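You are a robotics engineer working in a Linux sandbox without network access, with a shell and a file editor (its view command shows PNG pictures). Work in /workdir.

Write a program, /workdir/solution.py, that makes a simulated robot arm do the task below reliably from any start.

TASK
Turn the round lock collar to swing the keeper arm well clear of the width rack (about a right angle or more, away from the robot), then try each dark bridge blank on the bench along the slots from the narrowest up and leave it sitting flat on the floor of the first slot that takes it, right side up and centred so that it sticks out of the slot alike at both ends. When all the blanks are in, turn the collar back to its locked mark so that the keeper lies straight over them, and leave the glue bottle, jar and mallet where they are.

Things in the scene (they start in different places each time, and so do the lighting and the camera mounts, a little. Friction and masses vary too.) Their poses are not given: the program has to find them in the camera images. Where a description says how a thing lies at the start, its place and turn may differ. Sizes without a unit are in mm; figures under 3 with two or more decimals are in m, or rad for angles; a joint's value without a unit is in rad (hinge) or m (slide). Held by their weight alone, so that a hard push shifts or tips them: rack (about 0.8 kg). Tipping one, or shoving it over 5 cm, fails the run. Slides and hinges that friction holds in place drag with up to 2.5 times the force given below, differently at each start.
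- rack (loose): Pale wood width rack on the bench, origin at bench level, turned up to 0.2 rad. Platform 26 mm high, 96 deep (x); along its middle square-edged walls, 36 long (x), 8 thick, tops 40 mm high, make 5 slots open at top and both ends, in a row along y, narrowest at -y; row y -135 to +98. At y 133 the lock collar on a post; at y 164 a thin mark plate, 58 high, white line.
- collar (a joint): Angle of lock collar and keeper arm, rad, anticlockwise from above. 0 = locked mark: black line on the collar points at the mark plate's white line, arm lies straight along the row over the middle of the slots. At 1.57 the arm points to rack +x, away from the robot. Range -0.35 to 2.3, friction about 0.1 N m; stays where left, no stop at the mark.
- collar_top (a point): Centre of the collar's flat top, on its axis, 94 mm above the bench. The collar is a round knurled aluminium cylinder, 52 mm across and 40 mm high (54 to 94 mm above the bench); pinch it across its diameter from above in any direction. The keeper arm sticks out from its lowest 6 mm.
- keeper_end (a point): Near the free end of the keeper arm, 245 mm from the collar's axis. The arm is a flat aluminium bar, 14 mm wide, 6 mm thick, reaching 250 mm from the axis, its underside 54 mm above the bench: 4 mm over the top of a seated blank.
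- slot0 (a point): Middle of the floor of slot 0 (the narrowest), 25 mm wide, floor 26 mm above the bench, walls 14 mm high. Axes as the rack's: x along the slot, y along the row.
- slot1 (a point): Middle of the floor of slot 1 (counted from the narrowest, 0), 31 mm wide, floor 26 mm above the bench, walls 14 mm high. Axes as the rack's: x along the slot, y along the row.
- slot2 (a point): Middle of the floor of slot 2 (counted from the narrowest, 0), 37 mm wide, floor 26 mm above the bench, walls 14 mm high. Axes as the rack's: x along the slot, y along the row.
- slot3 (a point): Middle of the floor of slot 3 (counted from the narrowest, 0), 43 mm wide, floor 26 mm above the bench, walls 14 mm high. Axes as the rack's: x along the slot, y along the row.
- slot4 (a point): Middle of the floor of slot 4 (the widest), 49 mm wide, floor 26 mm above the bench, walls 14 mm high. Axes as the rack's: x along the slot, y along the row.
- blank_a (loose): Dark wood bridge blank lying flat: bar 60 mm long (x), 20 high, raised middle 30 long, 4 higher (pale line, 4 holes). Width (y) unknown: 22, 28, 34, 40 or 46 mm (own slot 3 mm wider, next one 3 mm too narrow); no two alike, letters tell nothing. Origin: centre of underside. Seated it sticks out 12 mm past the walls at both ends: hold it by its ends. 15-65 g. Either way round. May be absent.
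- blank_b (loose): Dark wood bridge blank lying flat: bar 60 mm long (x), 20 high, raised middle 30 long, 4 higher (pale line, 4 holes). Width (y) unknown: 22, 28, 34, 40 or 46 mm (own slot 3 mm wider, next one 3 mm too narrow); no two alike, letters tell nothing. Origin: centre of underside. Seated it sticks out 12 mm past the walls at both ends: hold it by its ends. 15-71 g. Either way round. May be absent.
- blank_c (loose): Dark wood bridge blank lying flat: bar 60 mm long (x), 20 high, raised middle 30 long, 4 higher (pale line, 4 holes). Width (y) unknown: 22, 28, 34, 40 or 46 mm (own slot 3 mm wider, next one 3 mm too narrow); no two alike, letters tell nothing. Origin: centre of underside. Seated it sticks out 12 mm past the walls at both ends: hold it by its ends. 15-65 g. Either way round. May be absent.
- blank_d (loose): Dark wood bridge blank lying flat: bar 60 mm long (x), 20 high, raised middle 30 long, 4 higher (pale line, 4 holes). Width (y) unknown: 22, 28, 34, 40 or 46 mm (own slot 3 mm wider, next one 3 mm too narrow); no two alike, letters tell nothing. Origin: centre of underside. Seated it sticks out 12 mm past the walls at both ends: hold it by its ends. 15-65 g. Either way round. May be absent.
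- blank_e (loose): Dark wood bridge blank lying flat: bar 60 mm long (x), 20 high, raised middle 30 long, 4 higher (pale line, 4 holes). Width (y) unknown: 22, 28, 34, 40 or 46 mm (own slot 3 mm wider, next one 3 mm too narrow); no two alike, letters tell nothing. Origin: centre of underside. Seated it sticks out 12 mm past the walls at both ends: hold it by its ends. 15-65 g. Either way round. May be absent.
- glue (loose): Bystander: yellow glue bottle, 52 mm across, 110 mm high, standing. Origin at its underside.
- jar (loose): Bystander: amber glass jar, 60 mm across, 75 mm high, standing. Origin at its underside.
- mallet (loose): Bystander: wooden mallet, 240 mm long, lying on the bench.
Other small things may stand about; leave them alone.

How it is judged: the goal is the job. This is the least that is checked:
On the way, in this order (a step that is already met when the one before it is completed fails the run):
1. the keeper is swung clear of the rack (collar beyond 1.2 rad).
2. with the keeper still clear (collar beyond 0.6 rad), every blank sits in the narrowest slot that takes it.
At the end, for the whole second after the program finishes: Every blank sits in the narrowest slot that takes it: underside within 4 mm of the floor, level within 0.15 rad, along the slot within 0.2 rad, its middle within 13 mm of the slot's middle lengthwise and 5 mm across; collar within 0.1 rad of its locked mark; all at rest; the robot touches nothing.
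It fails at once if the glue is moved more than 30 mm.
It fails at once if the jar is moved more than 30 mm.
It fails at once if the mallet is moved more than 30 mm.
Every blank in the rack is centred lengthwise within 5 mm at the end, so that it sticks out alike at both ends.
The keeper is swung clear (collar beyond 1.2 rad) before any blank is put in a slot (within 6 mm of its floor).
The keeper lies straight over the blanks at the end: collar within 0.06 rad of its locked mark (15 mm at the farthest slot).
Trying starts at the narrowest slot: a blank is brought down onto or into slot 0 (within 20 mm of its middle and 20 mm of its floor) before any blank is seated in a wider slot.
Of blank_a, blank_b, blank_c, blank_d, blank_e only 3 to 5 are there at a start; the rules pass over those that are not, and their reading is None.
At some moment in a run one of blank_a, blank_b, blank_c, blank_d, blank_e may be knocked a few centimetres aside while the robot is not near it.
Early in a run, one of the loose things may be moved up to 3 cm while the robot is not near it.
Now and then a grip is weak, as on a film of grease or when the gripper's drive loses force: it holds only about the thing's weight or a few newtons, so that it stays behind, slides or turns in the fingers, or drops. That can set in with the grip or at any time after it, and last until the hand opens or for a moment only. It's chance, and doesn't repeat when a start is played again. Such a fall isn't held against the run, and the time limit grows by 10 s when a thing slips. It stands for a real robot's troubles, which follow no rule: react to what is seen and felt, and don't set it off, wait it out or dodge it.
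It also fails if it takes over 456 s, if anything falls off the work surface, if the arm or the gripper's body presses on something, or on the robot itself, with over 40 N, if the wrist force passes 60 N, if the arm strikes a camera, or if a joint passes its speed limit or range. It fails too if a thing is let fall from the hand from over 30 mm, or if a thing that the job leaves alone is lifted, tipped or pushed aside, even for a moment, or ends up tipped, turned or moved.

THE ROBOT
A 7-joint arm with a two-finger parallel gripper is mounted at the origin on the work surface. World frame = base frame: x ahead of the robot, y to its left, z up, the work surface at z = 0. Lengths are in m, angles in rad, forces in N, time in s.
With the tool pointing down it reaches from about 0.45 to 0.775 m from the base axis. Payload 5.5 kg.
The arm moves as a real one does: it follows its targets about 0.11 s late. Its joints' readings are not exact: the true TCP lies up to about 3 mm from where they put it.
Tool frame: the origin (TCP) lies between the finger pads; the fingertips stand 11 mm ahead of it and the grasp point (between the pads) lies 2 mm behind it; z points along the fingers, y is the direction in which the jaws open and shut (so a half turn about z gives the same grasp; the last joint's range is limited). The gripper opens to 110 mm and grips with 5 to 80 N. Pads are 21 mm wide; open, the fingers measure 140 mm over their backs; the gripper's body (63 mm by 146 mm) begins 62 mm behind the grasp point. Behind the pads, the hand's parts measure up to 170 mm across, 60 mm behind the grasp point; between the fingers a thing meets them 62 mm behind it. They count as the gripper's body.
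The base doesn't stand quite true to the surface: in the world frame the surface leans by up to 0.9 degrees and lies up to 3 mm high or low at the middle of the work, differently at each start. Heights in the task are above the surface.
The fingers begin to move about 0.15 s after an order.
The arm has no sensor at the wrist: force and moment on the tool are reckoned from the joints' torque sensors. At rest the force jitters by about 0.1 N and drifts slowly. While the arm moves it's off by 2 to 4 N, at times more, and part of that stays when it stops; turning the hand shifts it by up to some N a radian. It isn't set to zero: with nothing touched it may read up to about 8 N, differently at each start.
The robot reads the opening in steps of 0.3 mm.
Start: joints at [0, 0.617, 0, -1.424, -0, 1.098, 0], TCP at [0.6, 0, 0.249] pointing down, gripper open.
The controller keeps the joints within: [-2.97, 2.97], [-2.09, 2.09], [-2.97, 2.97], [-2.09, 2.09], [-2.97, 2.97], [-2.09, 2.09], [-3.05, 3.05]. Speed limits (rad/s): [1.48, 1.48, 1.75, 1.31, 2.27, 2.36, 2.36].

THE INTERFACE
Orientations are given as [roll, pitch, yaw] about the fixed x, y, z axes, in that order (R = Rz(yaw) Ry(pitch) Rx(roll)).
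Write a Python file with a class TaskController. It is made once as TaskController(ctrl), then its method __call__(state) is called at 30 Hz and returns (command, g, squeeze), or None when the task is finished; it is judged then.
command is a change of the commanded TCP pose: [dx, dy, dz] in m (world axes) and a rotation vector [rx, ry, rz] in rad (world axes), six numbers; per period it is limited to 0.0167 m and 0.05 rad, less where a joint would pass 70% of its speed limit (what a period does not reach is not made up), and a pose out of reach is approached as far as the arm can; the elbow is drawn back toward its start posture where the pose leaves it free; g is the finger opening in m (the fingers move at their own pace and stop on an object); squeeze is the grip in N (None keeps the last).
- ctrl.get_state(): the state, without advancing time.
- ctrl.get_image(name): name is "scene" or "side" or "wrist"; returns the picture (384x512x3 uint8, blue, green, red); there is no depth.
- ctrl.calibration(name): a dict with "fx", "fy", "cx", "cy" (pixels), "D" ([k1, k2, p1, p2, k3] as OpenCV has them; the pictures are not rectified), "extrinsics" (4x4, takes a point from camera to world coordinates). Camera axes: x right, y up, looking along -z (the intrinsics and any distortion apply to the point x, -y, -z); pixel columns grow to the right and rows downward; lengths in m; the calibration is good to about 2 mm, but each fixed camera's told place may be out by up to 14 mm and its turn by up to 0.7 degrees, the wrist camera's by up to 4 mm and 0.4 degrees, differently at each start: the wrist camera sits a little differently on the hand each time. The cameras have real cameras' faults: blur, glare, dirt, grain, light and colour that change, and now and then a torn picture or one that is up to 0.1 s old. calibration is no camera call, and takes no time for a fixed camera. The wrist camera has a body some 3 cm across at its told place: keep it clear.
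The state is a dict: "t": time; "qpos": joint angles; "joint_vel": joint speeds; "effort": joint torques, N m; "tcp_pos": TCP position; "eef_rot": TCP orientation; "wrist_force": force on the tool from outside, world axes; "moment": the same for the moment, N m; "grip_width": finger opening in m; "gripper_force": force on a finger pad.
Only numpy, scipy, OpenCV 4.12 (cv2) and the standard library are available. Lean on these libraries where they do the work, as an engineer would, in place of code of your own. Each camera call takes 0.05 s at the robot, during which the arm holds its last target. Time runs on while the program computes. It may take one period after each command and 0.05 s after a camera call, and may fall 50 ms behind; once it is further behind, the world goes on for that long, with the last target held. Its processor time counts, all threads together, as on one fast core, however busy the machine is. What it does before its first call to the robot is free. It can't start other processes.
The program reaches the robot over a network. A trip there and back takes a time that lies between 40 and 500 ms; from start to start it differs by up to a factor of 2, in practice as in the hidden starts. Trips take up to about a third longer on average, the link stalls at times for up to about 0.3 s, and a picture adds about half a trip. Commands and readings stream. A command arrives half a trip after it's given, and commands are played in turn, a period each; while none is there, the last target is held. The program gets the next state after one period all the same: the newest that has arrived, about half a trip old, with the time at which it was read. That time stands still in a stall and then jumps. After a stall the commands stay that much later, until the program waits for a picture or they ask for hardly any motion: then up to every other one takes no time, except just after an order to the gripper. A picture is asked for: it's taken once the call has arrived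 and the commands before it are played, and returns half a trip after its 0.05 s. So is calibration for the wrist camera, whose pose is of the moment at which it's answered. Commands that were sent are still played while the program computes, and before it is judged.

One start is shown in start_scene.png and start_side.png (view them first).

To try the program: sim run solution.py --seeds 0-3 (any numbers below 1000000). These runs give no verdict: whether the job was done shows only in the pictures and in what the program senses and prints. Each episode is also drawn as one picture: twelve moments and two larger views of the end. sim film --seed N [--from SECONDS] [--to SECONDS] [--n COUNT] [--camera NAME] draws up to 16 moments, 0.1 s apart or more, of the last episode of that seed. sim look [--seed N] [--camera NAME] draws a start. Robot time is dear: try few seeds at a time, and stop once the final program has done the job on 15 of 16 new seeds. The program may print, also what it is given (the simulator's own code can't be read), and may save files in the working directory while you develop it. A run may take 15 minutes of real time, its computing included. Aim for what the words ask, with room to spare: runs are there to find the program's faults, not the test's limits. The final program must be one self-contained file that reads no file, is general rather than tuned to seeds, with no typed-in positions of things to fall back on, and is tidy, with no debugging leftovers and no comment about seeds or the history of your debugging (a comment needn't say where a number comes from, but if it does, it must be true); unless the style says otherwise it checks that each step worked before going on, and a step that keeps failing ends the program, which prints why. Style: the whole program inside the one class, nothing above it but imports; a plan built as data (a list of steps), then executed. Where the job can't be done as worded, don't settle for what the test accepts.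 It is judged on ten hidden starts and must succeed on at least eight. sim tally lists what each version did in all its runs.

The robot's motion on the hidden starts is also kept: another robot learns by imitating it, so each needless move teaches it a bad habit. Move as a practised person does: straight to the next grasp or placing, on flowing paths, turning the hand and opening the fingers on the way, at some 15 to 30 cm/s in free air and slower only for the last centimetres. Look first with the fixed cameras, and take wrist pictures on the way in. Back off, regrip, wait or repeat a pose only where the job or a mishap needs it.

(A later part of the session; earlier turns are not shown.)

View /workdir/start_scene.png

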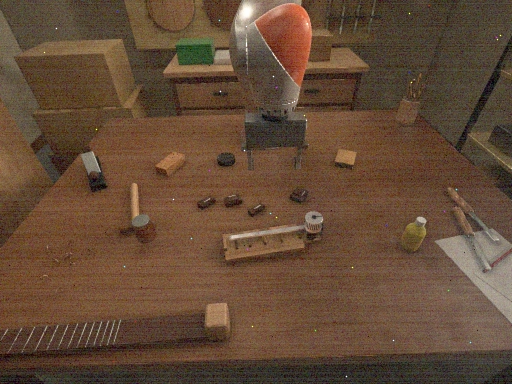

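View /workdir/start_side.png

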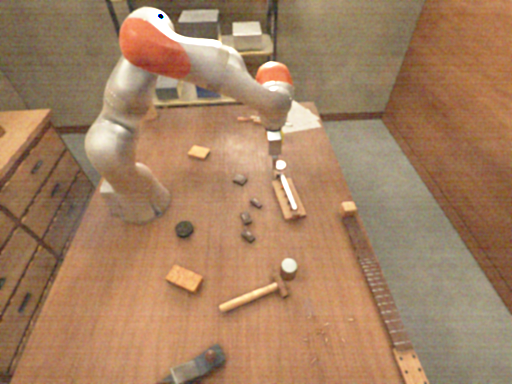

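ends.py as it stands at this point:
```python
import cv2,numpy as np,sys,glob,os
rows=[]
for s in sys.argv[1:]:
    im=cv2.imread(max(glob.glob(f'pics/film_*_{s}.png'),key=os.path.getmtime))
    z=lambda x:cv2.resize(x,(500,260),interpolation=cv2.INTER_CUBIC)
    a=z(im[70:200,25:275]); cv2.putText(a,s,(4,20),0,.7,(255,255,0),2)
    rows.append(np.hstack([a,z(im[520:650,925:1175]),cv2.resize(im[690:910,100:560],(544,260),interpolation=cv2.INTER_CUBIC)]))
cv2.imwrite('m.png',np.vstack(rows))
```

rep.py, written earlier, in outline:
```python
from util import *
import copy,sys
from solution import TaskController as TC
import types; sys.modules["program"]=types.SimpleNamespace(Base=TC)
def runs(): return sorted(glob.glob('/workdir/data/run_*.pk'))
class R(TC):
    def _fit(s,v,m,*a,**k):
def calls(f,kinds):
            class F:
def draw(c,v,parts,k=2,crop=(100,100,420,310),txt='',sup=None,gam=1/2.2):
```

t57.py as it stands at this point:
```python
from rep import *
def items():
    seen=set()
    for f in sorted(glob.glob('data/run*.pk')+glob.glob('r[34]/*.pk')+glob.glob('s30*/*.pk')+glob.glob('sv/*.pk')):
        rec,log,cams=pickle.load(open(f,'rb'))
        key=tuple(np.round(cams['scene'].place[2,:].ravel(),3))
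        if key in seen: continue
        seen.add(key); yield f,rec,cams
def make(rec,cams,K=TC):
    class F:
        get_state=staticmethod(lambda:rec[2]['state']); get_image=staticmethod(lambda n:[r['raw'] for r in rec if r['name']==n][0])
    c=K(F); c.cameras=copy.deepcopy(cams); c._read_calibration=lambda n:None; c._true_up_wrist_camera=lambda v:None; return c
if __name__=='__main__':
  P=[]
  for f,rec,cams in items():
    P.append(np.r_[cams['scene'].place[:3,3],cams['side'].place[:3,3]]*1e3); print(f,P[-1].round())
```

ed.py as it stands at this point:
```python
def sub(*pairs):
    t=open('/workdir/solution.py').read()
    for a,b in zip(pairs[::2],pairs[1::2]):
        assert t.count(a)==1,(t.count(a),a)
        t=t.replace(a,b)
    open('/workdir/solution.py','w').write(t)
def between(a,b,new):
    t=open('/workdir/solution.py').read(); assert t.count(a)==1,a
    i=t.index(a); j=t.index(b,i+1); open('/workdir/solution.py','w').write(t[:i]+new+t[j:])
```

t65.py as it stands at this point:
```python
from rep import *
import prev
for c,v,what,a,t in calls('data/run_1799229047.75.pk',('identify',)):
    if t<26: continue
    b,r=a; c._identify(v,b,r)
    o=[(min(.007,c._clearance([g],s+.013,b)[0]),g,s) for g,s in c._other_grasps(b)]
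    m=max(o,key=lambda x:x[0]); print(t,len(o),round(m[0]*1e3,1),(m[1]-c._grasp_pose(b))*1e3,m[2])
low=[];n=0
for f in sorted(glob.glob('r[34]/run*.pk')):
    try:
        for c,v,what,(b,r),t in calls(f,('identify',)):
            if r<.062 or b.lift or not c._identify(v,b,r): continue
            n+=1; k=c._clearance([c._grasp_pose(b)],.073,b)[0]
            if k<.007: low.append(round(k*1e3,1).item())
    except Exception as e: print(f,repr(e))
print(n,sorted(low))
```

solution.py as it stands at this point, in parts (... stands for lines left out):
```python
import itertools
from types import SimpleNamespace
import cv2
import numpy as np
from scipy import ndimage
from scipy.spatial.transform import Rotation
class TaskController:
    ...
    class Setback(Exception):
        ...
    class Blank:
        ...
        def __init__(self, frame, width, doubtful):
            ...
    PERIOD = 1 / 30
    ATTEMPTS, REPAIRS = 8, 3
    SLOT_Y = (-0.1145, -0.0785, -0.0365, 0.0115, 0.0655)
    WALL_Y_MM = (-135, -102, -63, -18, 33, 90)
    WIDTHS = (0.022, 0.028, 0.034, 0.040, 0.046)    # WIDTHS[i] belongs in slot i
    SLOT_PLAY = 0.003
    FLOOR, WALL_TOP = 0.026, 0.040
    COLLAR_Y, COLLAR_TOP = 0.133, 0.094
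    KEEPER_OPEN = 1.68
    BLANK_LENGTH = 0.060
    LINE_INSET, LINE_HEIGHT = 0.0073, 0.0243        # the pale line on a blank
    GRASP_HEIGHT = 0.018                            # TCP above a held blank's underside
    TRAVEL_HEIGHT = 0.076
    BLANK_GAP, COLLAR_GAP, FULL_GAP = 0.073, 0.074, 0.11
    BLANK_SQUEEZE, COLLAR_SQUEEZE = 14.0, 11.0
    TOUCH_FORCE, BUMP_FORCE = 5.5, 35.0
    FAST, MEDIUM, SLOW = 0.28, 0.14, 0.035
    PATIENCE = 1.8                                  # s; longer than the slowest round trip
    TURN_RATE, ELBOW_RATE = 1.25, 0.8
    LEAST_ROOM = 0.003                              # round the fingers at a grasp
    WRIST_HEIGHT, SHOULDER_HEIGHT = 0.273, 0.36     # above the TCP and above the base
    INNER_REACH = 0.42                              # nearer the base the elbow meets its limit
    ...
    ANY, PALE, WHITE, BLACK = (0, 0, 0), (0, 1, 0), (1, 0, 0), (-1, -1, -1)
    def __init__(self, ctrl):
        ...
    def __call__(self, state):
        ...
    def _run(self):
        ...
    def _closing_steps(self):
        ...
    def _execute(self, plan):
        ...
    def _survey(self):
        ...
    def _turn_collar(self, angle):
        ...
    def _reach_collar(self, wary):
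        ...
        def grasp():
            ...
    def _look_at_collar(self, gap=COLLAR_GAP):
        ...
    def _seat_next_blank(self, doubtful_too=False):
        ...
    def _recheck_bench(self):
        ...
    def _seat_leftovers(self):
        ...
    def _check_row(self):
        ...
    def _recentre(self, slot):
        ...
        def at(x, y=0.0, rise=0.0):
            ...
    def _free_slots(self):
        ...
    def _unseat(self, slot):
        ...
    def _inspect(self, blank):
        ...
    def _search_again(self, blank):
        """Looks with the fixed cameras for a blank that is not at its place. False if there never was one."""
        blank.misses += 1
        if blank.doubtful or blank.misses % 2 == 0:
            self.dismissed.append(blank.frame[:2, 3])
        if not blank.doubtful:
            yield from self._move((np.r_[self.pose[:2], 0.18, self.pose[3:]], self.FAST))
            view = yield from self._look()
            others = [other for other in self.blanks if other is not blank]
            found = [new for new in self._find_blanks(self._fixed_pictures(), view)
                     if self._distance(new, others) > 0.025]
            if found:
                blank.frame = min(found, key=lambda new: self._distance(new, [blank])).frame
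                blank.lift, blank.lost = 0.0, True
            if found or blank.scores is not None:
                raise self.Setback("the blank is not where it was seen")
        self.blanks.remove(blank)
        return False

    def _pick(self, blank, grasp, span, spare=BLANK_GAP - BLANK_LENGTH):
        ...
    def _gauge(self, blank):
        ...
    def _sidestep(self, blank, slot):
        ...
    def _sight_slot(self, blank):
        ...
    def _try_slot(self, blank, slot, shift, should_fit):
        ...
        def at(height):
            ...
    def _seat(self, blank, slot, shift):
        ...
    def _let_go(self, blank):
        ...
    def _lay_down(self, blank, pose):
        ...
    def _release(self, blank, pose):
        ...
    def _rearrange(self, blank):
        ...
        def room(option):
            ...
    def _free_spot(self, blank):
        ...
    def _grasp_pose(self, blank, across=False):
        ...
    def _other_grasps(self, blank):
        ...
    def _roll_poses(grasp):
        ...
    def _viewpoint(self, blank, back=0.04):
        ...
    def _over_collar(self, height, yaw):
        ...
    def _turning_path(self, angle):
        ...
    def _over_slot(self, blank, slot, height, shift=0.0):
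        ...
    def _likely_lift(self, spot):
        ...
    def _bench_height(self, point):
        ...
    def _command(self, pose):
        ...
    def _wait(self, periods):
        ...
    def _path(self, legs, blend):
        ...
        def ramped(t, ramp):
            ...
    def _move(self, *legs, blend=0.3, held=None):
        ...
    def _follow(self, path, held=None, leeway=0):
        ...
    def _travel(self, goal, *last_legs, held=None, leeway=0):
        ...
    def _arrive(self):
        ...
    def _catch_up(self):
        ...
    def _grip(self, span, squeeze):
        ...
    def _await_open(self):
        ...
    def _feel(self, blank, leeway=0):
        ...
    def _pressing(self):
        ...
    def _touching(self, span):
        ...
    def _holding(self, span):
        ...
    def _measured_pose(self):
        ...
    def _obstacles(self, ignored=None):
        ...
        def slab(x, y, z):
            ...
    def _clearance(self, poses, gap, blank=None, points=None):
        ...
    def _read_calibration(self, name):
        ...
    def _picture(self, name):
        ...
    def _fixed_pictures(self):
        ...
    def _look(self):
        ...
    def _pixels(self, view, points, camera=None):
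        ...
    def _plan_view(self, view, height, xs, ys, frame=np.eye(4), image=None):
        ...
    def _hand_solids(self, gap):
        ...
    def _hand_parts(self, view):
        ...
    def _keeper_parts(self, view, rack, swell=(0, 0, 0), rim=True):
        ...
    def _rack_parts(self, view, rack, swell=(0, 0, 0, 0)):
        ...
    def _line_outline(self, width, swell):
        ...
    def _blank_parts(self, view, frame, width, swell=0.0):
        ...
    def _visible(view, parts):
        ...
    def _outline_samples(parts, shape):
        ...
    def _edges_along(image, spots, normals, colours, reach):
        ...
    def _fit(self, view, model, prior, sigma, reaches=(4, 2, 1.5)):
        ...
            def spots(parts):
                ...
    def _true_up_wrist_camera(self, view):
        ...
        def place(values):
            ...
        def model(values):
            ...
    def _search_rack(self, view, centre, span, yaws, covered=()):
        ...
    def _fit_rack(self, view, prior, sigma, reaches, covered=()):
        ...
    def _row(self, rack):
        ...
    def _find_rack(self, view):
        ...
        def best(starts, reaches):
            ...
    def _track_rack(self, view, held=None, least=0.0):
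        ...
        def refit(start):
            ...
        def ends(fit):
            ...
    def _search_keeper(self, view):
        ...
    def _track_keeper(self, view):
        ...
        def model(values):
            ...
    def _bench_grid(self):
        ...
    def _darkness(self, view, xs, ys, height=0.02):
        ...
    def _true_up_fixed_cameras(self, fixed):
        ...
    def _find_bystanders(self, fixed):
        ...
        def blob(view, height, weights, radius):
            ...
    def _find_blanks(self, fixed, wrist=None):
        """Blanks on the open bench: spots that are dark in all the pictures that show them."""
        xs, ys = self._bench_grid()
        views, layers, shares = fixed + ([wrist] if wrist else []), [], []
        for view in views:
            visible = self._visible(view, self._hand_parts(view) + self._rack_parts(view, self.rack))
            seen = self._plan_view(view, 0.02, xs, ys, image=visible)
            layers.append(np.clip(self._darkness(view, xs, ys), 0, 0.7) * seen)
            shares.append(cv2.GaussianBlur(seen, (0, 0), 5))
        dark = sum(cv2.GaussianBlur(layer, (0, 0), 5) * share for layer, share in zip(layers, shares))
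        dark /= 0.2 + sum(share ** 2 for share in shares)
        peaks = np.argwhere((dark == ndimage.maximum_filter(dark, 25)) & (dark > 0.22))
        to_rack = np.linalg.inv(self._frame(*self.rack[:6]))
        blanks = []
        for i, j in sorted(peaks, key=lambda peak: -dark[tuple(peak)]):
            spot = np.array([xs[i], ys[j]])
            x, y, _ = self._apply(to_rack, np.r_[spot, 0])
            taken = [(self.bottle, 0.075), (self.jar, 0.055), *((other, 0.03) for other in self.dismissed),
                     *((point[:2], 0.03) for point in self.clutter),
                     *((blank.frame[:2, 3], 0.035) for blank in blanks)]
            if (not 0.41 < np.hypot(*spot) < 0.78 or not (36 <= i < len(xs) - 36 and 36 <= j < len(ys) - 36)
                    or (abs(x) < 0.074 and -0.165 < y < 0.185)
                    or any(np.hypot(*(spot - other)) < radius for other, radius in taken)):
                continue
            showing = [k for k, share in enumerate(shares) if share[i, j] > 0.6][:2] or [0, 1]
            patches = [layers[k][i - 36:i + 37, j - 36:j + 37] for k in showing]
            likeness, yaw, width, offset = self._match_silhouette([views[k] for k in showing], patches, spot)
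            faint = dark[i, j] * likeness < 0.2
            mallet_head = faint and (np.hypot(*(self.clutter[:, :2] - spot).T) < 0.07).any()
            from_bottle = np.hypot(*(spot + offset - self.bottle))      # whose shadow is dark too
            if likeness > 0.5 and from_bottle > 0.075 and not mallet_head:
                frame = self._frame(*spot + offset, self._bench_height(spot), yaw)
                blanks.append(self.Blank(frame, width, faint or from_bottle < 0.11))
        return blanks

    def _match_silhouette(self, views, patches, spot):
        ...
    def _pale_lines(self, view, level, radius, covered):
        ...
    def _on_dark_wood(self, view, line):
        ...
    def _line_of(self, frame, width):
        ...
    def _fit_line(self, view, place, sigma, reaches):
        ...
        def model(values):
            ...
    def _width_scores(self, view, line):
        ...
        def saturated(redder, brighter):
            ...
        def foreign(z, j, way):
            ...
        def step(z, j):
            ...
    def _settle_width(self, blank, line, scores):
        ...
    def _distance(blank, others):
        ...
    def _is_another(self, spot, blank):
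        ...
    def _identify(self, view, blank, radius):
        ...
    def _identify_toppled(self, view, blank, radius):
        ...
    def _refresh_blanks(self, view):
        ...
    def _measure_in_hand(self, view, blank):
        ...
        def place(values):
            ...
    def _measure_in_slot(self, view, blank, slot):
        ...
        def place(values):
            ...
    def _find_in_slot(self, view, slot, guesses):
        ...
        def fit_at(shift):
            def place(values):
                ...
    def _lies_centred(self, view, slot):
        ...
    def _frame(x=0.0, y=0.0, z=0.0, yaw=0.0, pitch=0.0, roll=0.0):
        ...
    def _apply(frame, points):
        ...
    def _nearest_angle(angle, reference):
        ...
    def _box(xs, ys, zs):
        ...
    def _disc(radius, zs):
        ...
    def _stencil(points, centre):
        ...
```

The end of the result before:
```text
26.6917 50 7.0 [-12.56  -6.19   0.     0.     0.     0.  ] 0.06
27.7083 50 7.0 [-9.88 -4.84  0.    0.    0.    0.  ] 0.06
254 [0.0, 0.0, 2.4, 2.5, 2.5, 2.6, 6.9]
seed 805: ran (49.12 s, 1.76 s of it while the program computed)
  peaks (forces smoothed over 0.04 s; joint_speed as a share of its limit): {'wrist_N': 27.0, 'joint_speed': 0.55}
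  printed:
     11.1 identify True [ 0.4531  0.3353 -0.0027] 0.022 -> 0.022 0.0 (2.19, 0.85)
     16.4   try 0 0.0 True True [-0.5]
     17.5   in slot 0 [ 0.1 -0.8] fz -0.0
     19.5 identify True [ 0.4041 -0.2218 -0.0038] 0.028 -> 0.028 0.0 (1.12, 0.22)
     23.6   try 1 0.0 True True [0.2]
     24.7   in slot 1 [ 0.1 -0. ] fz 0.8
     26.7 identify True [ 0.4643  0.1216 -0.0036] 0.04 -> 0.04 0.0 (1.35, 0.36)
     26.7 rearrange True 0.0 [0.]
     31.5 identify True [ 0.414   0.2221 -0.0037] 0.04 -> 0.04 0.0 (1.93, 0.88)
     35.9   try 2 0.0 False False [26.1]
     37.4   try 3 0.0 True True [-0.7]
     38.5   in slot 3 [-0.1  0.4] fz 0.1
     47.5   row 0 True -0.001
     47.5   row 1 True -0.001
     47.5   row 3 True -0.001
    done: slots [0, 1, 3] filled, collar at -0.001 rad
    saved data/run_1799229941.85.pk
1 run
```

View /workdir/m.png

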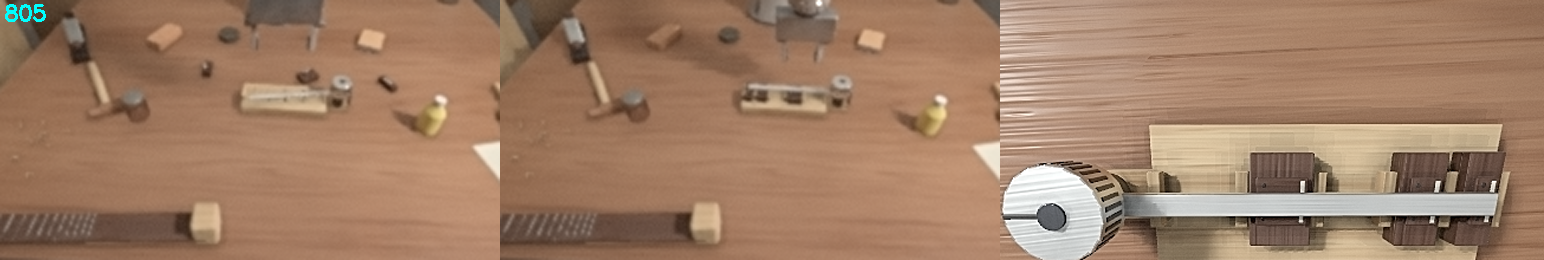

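```bash
cd /workdir && md5sum solution.py; sim run solution.py --seeds 900-903 | grep -v drawn; python3 ends.py 900 901 902 903
```

View /workdir/m.png

```text
6897d25588047f2e861387aa6a78d577  solution.py
seed 900: ran (75.98 s, 1.67 s of it while the program computed)
  peaks (forces smoothed over 0.04 s; joint_speed as a share of its limit): {'wrist_N': 26.64, 'joint_speed': 0.56}
  printed:
    38.3 s, seat blank 2: the blank looks narrow enough but catches on slot 3
    50.8 s, seat any blank left over: fewer than three blanks have been found
    56.2 s, seat any blank left over: the grip has gone weak
    done: slots [0, 1, 4] filled, collar at -0.010 rad
seed 901: ran (65.95 s, 1.79 s of it while the program computed)
  peaks (forces smoothed over 0.04 s; joint_speed as a share of its limit): {'wrist_N': 27.88, 'joint_speed': 0.56}
  printed:
    done: slots [0, 2, 3, 4] filled, collar at -0.016 rad
seed 902: ran (62.8 s, 1.89 s of it while the program computed)
  peaks (forces smoothed over 0.04 s; joint_speed as a share of its limit): {'wrist_N': 27.33, 'joint_speed': 0.56}
  printed:
    17.7 s, seat blank 1: the grip has gone weak
    done: slots [0, 1, 2, 4] filled, collar at -0.000 rad
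seed 903: ran (62.4 s, 1.86 s of it while the program computed)
  peaks (forces smoothed over 0.04 s; joint_speed as a share of its limit): {'wrist_N': 26.22, 'joint_speed': 0.56}
  printed:
    done: slots [0, 1, 2, 3, 4] filled, collar at -0.014 rad
4 run
```

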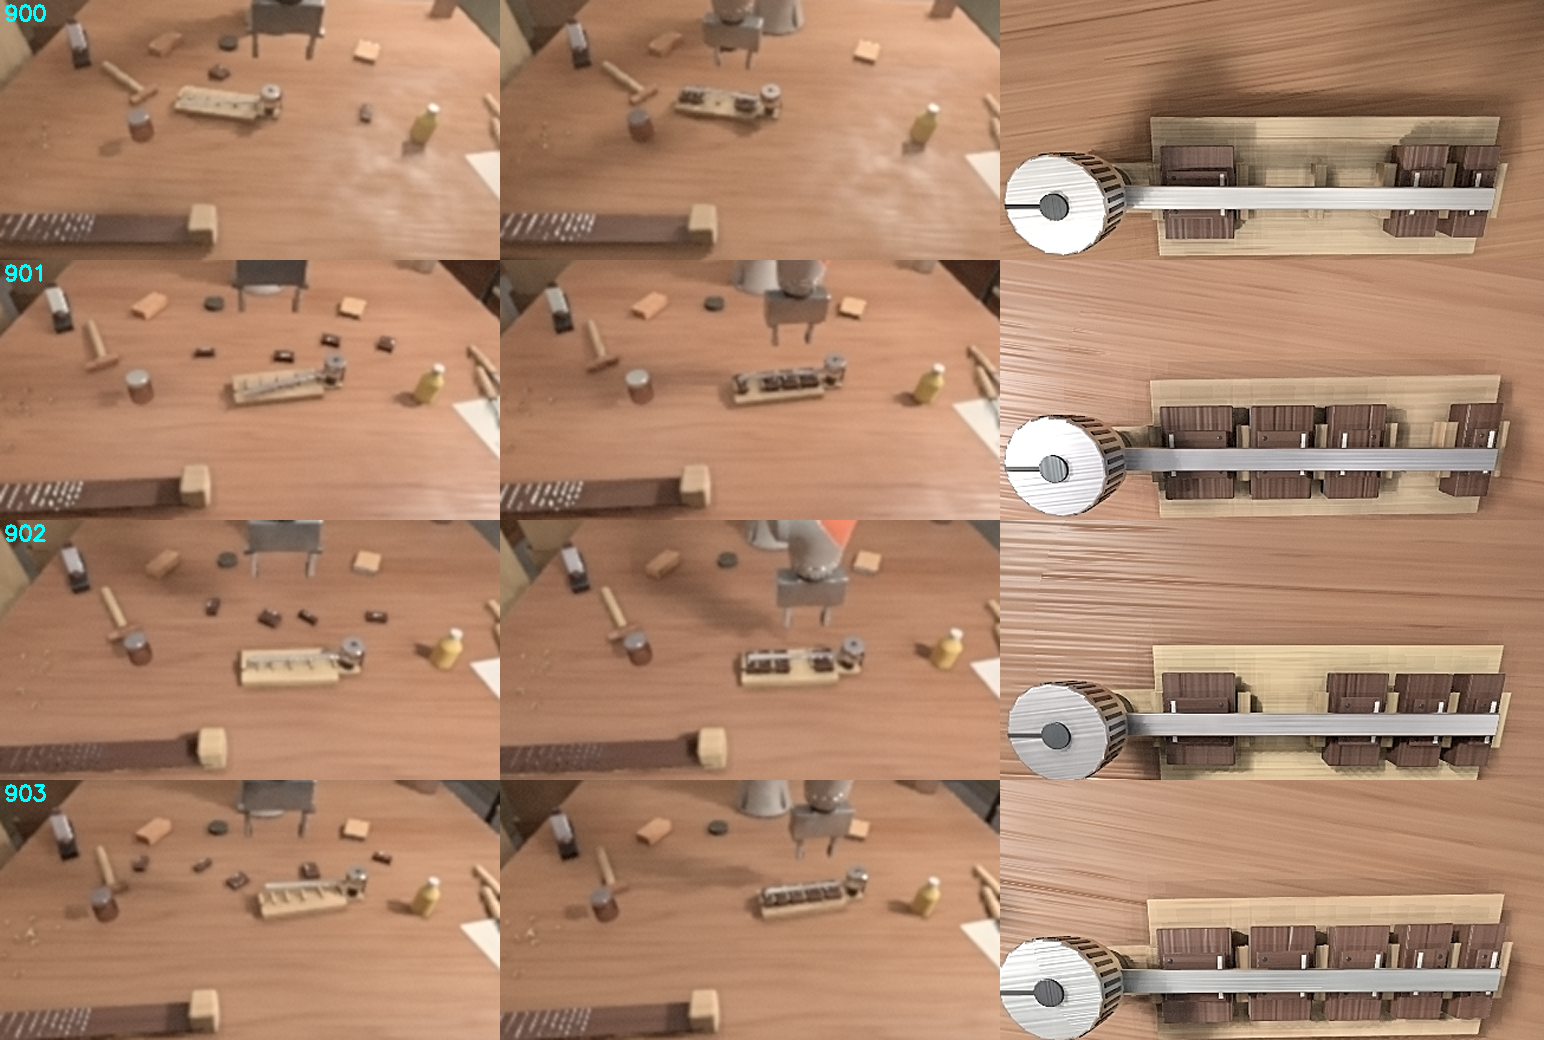

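```bash
cd /workdir && mv data/run_*.pk r4/; sim run dev.py --seeds 900 | grep "identify\|seed\|saved\|s, "; f=$(ls data/run_*.pk); cat > t66.py <<'E'
from rep import *
f=sys.argv[1]; rec,log,cams=pickle.load(open(f,'rb'))
c,v,*_=list(calls(f,('rack',)))[0]; xs,ys=c._bench_grid(); ims=[]
print(c.rack*1e3,[(b.frame[:2,3],b.doubtful) for b in c.blanks])
pick=[r for r in rec if r['state']['t']<10.5 or r['name']!='wrist'][:12]
for r in pick:
    class F:
        get_state=staticmethod(lambda:r['state']); get_image=staticmethod(lambda n:r['raw'])
    c.ctrl=F; v=c._picture(r['name']); im=(np.clip(c._plan_view(v,.02,xs,ys),0,1)**(1/1.8)*255).astype(np.uint8)
    seen=c._plan_view(v,.02,xs,ys,image=c._visible(v,c._hand_parts(v)+c._rack_parts(v,c.rack)))
    cv2.drawContours(im,cv2.findContours((seen>.5).astype(np.uint8),cv2.RETR_LIST,cv2.CHAIN_APPROX_NONE)[0],-1,(255,255,0))
    cv2.putText(im,'%s %.1f'%(r['name'],r['state']['t']),(4,16),0,.55,(255,0,0),1); ims.append(im)
sheet(ims,3)
E
python3 t66.py $f
```

View /workdir/m.png

```text
seed 900: ran (82.01 s, 2.15 s of it while the program computed)
     12.1 identify True [ 0.5468  0.2828 -0.0001] 0.022 -> 0.028 0.0 (2.71, 0.91)
    22.0 s, seat blank 1: the blank looks too wide for slot 0 but is not felt to rest on it
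     23.4 identify True [ 0.4498 -0.3376 -0.0031] 0.028 -> 0.028 0.0 (2.39, 0.9)
     33.5 identify True [ 0.3826 -0.182  -0.0025] 0.046 -> 0.04 0.0 (2.14, 0.13)
    48.1 s, seat blank 2: the blank looks narrow enough but catches on slot 3
     49.5 identify True [ 0.4191 -0.1537 -0.0023] 0.04 -> 0.046 0.0 (2.2, 0.64)
    61.4 s, seat any blank left over: fewer than three blanks have been found
     64.5 identify True [ 0.4746 -0.0067 -0.0012] 0.028 -> 0.022 0.0 (1.98, 0.82)
    saved data/run_1799230087.06.pk
seed 900 drawn, picture: /workdir/pics/film_164_900.png
[ 540.63 -146.95   -2.75 -135.98   -7.51    7.11  236.91] [(array([0.55, 0.26]), np.False_), (array([ 0.4 , -0.18]), np.False_)]
```

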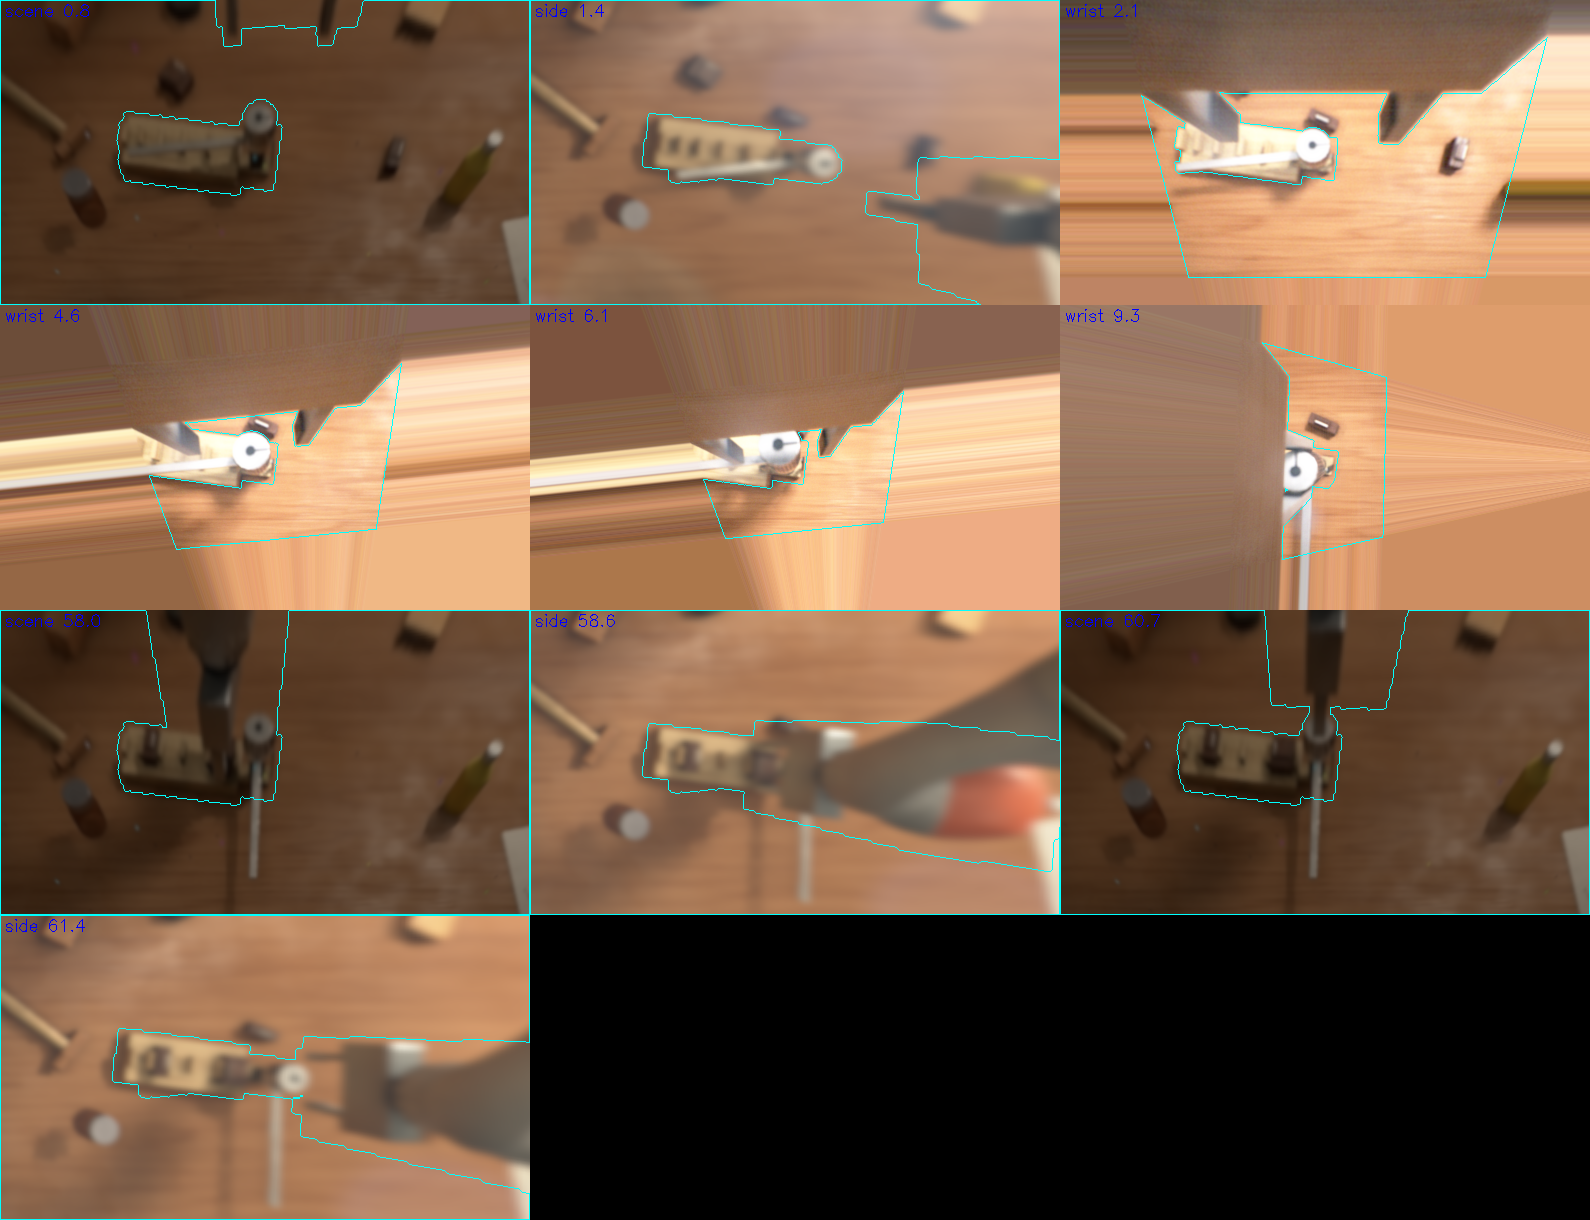

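```bash
cd /workdir && cat > t67.py <<'E'
from t57 import *
from scipy import ndimage
f=sorted(glob.glob('data/run*.pk'))[0]; rec,log,cams=pickle.load(open(f,'rb'))
c=make(rec,cams); fixed=c._fixed_pictures(); w=c._picture('wrist'); c._find_rack(w); c._true_up_fixed_cameras(fixed); c._find_bystanders(fixed)
xs,ys=c._bench_grid(); views=fixed+[w]; layers=[];shares=[]
for view in views:
    seen=c._plan_view(view,.02,xs,ys,image=c._visible(view,c._hand_parts(view)+c._rack_parts(view,c.rack)))
    layers.append(np.clip(c._darkness(view,xs,ys),0,.7)*seen); shares.append(cv2.GaussianBlur(seen,(0,0),5))
dark=sum(cv2.GaussianBlur(l,(0,0),5)*s for l,s in zip(layers,shares)); dark/=.2+sum(s**2 for s in shares)
for i,j in np.argwhere((dark==ndimage.maximum_filter(dark,25))&(dark>.1)):
    p=np.array([xs[i],ys[j]])
    if np.hypot(*(p-[.475,-.007]))<.06:
        print(p,dark[i,j],c._apply(np.linalg.inv(c._frame(*c.rack[:6])),np.r_[p,0])*1e3,[round(s[i,j].item(),2) for s in shares],np.hypot(*(c.clutter[:,:2]-p).T).min())
        for k in range(3): print(k,c._match_silhouette([views[k]],[layers[k][i-36:i+37,j-36:j+37]],p))
E
python3 t67.py
```

```text
[ 0.48 -0.02] 0.38188136 [-73.29 118.12   2.46] [0.0, 0.99, 0.9] 0.3780052909682618
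0 (np.float64(0.18819041550159454), np.float64(1.8849555921538759), 0.022, array([0.01, 0.02]))
1 (np.float64(0.9178776144981384), np.float64(1.2566370614359172), 0.028, array([-0.01,  0.01]))
2 (np.float64(0.8803417086601257), np.float64(1.2566370614359172), 0.022, array([-0.  ,  0.01]))
```

```bash
cd /workdir && cp solution.py prev.py && cat > e.py <<'E'
from ed import *
sub('''                    or (abs(x) < 0.074 and -0.165 < y < 0.185)
''','''                    or (abs(x) < (0.053 if y < 0.1 else 0.036) and -0.14 < y < 0.17)
''',
'''            if likeness > 0.5 and from_bottle > 0.075 and not mallet_head:
''','''            by_rack = abs(x) < 0.074 and -0.165 < y < 0.185             # likewise
            if likeness > (0.78 if by_rack else 0.5) and from_bottle > 0.075 and not mallet_head:
''',
'faint or from_bottle < 0.11))','faint or by_rack or from_bottle < 0.11))')
E
python3 e.py; cat > t68.py <<'E'
from t57 import *
import prev
n=0
for f,rec,cams in items():
    o=[]
    for K in (prev.TaskController,TC):
        c=make(rec,cams,K); list(c._survey()); o.append(c)
    a,b=o; n+=1
    new=[(x.frame[:2,3].round(3).tolist(),bool(x.doubtful)) for x in b.blanks if b._distance(x,a.blanks)>.02]
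    gone=[x.frame[:2,3] for x in a.blanks if b._distance(x,b.blanks)>.02]
    if new or gone: print('survey',f[-13:],len(a.blanks),new,gone)
print(n)
n=0
for f in sorted(glob.glob('r[34]/run*.pk')+runs()):
    rec,log,cams=pickle.load(open(f,'rb'))
    for i,r in enumerate(rec):
        if r['name']=='scene' and r['state']['t']>20 and rec[i-1]['calls']:
            d=rec[i-1]['calls'][-1][1]; res=[]
            for K in (prev.TaskController,TC):
                class F:
                    get_state=staticmethod(lambda:r['state']); get_image=staticmethod(lambda nm:rec[i+(nm=='side')]['raw'])
                c=K(F); c.cameras=cams; _,c.rack,c.seated,c.blanks,c.bottle,c.jar,c.bystanders=copy.deepcopy(d); c.clutter=c.bystanders[c.bystanders[:,2]<.05]
                res.append([x.frame[:2,3].round(2).tolist() for x in c._find_blanks(c._fixed_pictures())])
            n+=1
            if res[0]!=res[1]: print('recheck',f[-13:],'%.0f'%r['state']['t'],res)
print(n)
E
python3 t68.py
```

```text
survey 9230087.06.pk 2 [([0.473, -0.005], False), ([0.614, -0.096], True)] []
survey 9222959.97.pk 5 [([0.594, -0.054], True)] []
survey 9223216.26.pk 4 [([0.674, -0.152], True)] []
survey 9223217.75.pk 3 [([0.498, 0.1], True)] []
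survey 9223231.95.pk 5 [([0.676, -0.16], True), ([0.642, 0.052], True)] []
survey 9223270.48.pk 3 [([0.696, -0.102], True)] []
survey 9223566.24.pk 4 [([0.578, -0.046], True), ([0.568, 0.168], True)] []
survey 9223866.58.pk 5 [([0.58, -0.068], True)] []
survey 9223891.23.pk 3 [([0.668, -0.2], True)] []
survey 9224163.30.pk 5 [([0.776, 0.084], True)] []
survey 9224174.92.pk 5 [([0.706, -0.128], True)] []
survey 9224663.58.pk 3 [([0.65, -0.154], True)] []
survey 9226303.08.pk 4 [([0.646, -0.122], True)] []
survey 9226305.94.pk 4 [([0.564, -0.064], True)] []
survey 9227231.90.pk 5 [([0.702, -0.138], True)] []
survey 9227924.55.pk 4 [([0.67, -0.178], True)] []
survey 9228378.08.pk 4 [([0.61, 0.184], True)] []
survey 9229047.75.pk 3 [([0.536, -0.118], True)] []
survey 9225310.31.pk 5 [([0.7, 0.006], True)] []
survey 9225833.21.pk 3 [([0.674, -0.054], True)] []
survey 9225833.41.pk 5 [([0.662, -0.108], True)] []
survey 9225837.37.pk 5 [([0.676, -0.116], True)] []
survey 9225837.58.pk 3 [([0.638, -0.192], True)] []
survey 9225841.46.pk 3 [([0.648, -0.092], True)] []
survey 9225841.96.pk 3 [([0.652, -0.056], True)] []
survey 9225845.85.pk 4 [([0.74, 0.026], True)] []
survey 9225850.00.pk 3 [([0.612, -0.12], True)] []
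survey 9225850.09.pk 4 [([0.68, -0.082], True)] []
survey 9225854.04.pk 3 [([0.582, -0.29], True)] []
survey 9225854.12.pk 4 [([0.582, -0.038], True)] []
survey 9225854.18.pk 5 [([0.708, 0.156], True)] []
60
recheck 9223852.78.pk 74 [[], [[0.6, -0.05]]]
recheck 9224006.75.pk 153 [[], [[0.61, -0.05]]]
recheck 9224145.16.pk 47 [[], [[0.61, -0.05]]]
recheck 9228788.60.pk 55 [[], [[0.67, -0.06]]]
27
```

```bash
cd /workdir && cat > e.py <<'E'
from ed import *
sub('''            by_rack = abs(x) < 0.074 and -0.165 < y < 0.185             # likewise
            if likeness > (0.78 if by_rack else 0.5) and from_bottle > 0.075 and not mallet_head:
''','''            by_rack = abs(x) < 0.074 and -0.165 < y < 0.185             # likewise
            plain = wrist is not None and likeness > 0.78 if by_rack else likeness > 0.5
            if plain and from_bottle > 0.075 and not mallet_head:
''',
'''min(found, key=lambda new: self._distance(new, [blank])).frame''','''min(found, key=lambda new: (new.doubtful, self._distance(new, [blank]))).frame''')
E
python3 e.py; python3 -m pyflakes solution.py; awk 'length>110{print FILENAME": "FNR}' solution.py; python3 t68.py | grep -v "True)\] \[\]$"; python3 t68.py | grep False; cat > t69.py <<'E'
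# would any later wrist picture wrongly confirm a shadow candidate?
from t57 import *
bad=n=0
for f,rec,cams in items():
    c=make(rec,cams); list(c._survey()); R=np.linalg.inv(c._frame(*c.rack[:6]))
    ph=[b for b in c.blanks if b.doubtful and abs((R@b.frame)[0,3])<.085]
    if not ph or 'sv/' in f: continue
    for c2,v,what,a,t in calls(f,('keeper','identify')):
        for b in ph:
            b=copy.deepcopy(b); c2.blanks=c2.blanks+[b]; c2.dismissed=[]; c2._refresh_blanks(v); n+=1
            if not b.doubtful: bad+=1; print(f,t,b.frame[:2,3])
print(n,bad)
E
python3 t69.py; md5sum solution.py; sim run solution.py --seeds 900 | grep -v drawn; sim run solution.py --seeds 1000-1003 | grep -v drawn; python3 ends.py 900 1000 1001 1002 1003
```

View /workdir/m.png

```text
60
27
survey 9230087.06.pk 2 [([0.473, -0.005], False), ([0.614, -0.096], True)] []
r3/run_1799223217.75.pk 3.8833 [0.49 0.1 ]
r3/run_1799223217.75.pk 3.8833 [0.49 0.1 ]
r3/run_1799223217.75.pk 7.625 [0.49 0.1 ]
r3/run_1799223217.75.pk 31.6333 [0.49 0.1 ]
r3/run_1799226305.94.pk 4.35 [0.57 0.39]
r3/run_1799226305.94.pk 4.35 [0.57 0.39]
r3/run_1799226305.94.pk 11.225 [0.57 0.38]
r3/run_1799226305.94.pk 48.5 [0.57 0.39]
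335 8
90cf1c4e911ef0813f70ed6304be6e91  solution.py
seed 900: ran (72.73 s, 2.61 s of it while the program computed)
  peaks (forces smoothed over 0.04 s; joint_speed as a share of its limit): {'wrist_N': 26.82, 'joint_speed': 0.56}
  printed:
    22.3 s, seat blank 1: the blank looks too wide for slot 0 but is not felt to rest on it
    30.0 s, seat blank 1: the grip has gone weak
    done: slots [0, 1, 4] filled, collar at -0.011 rad
1 run
seed 1000: ran (61.32 s, 2.0 s of it while the program computed)
  peaks (forces smoothed over 0.04 s; joint_speed as a share of its limit): {'wrist_N': 21.91, 'joint_speed': 0.57}
  printed:
    13.7 s, seat blank 1: the grip has gone weak
    done: slots [0, 1, 2, 3, 4] filled, collar at 0.001 rad
seed 1001: ran (55.2 s, 1.79 s of it while the program computed)
  peaks (forces smoothed over 0.04 s; joint_speed as a share of its limit): {'wrist_N': 23.44, 'joint_speed': 0.57}
  printed:
    done: slots [0, 2, 3, 4] filled, collar at -0.009 rad
seed 1002: ran (79.31 s, 2.41 s of it while the program computed)
  peaks (forces smoothed over 0.04 s; joint_speed as a share of its limit): {'wrist_N': 27.18, 'joint_speed': 0.57}
  printed:
    20.4 s, seat blank 1: the blank looks too wide for slot 0 but is not felt to rest on it
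    33.9 s, seat blank 2: the grip has gone weak
    done: slots [0, 1, 2, 3, 4] filled, collar at -0.007 rad
seed 1003: ran (67.36 s, 2.13 s of it while the program computed)
  peaks (forces smoothed over 0.04 s; joint_speed as a share of its limit): {'wrist_N': 24.72, 'joint_speed': 0.56}
  printed:
    47.0 s, withdraw and check the row: blanks off centre in slots [0]
    done: slots [0, 3, 4] filled, collar at -0.018 rad
4 run
```

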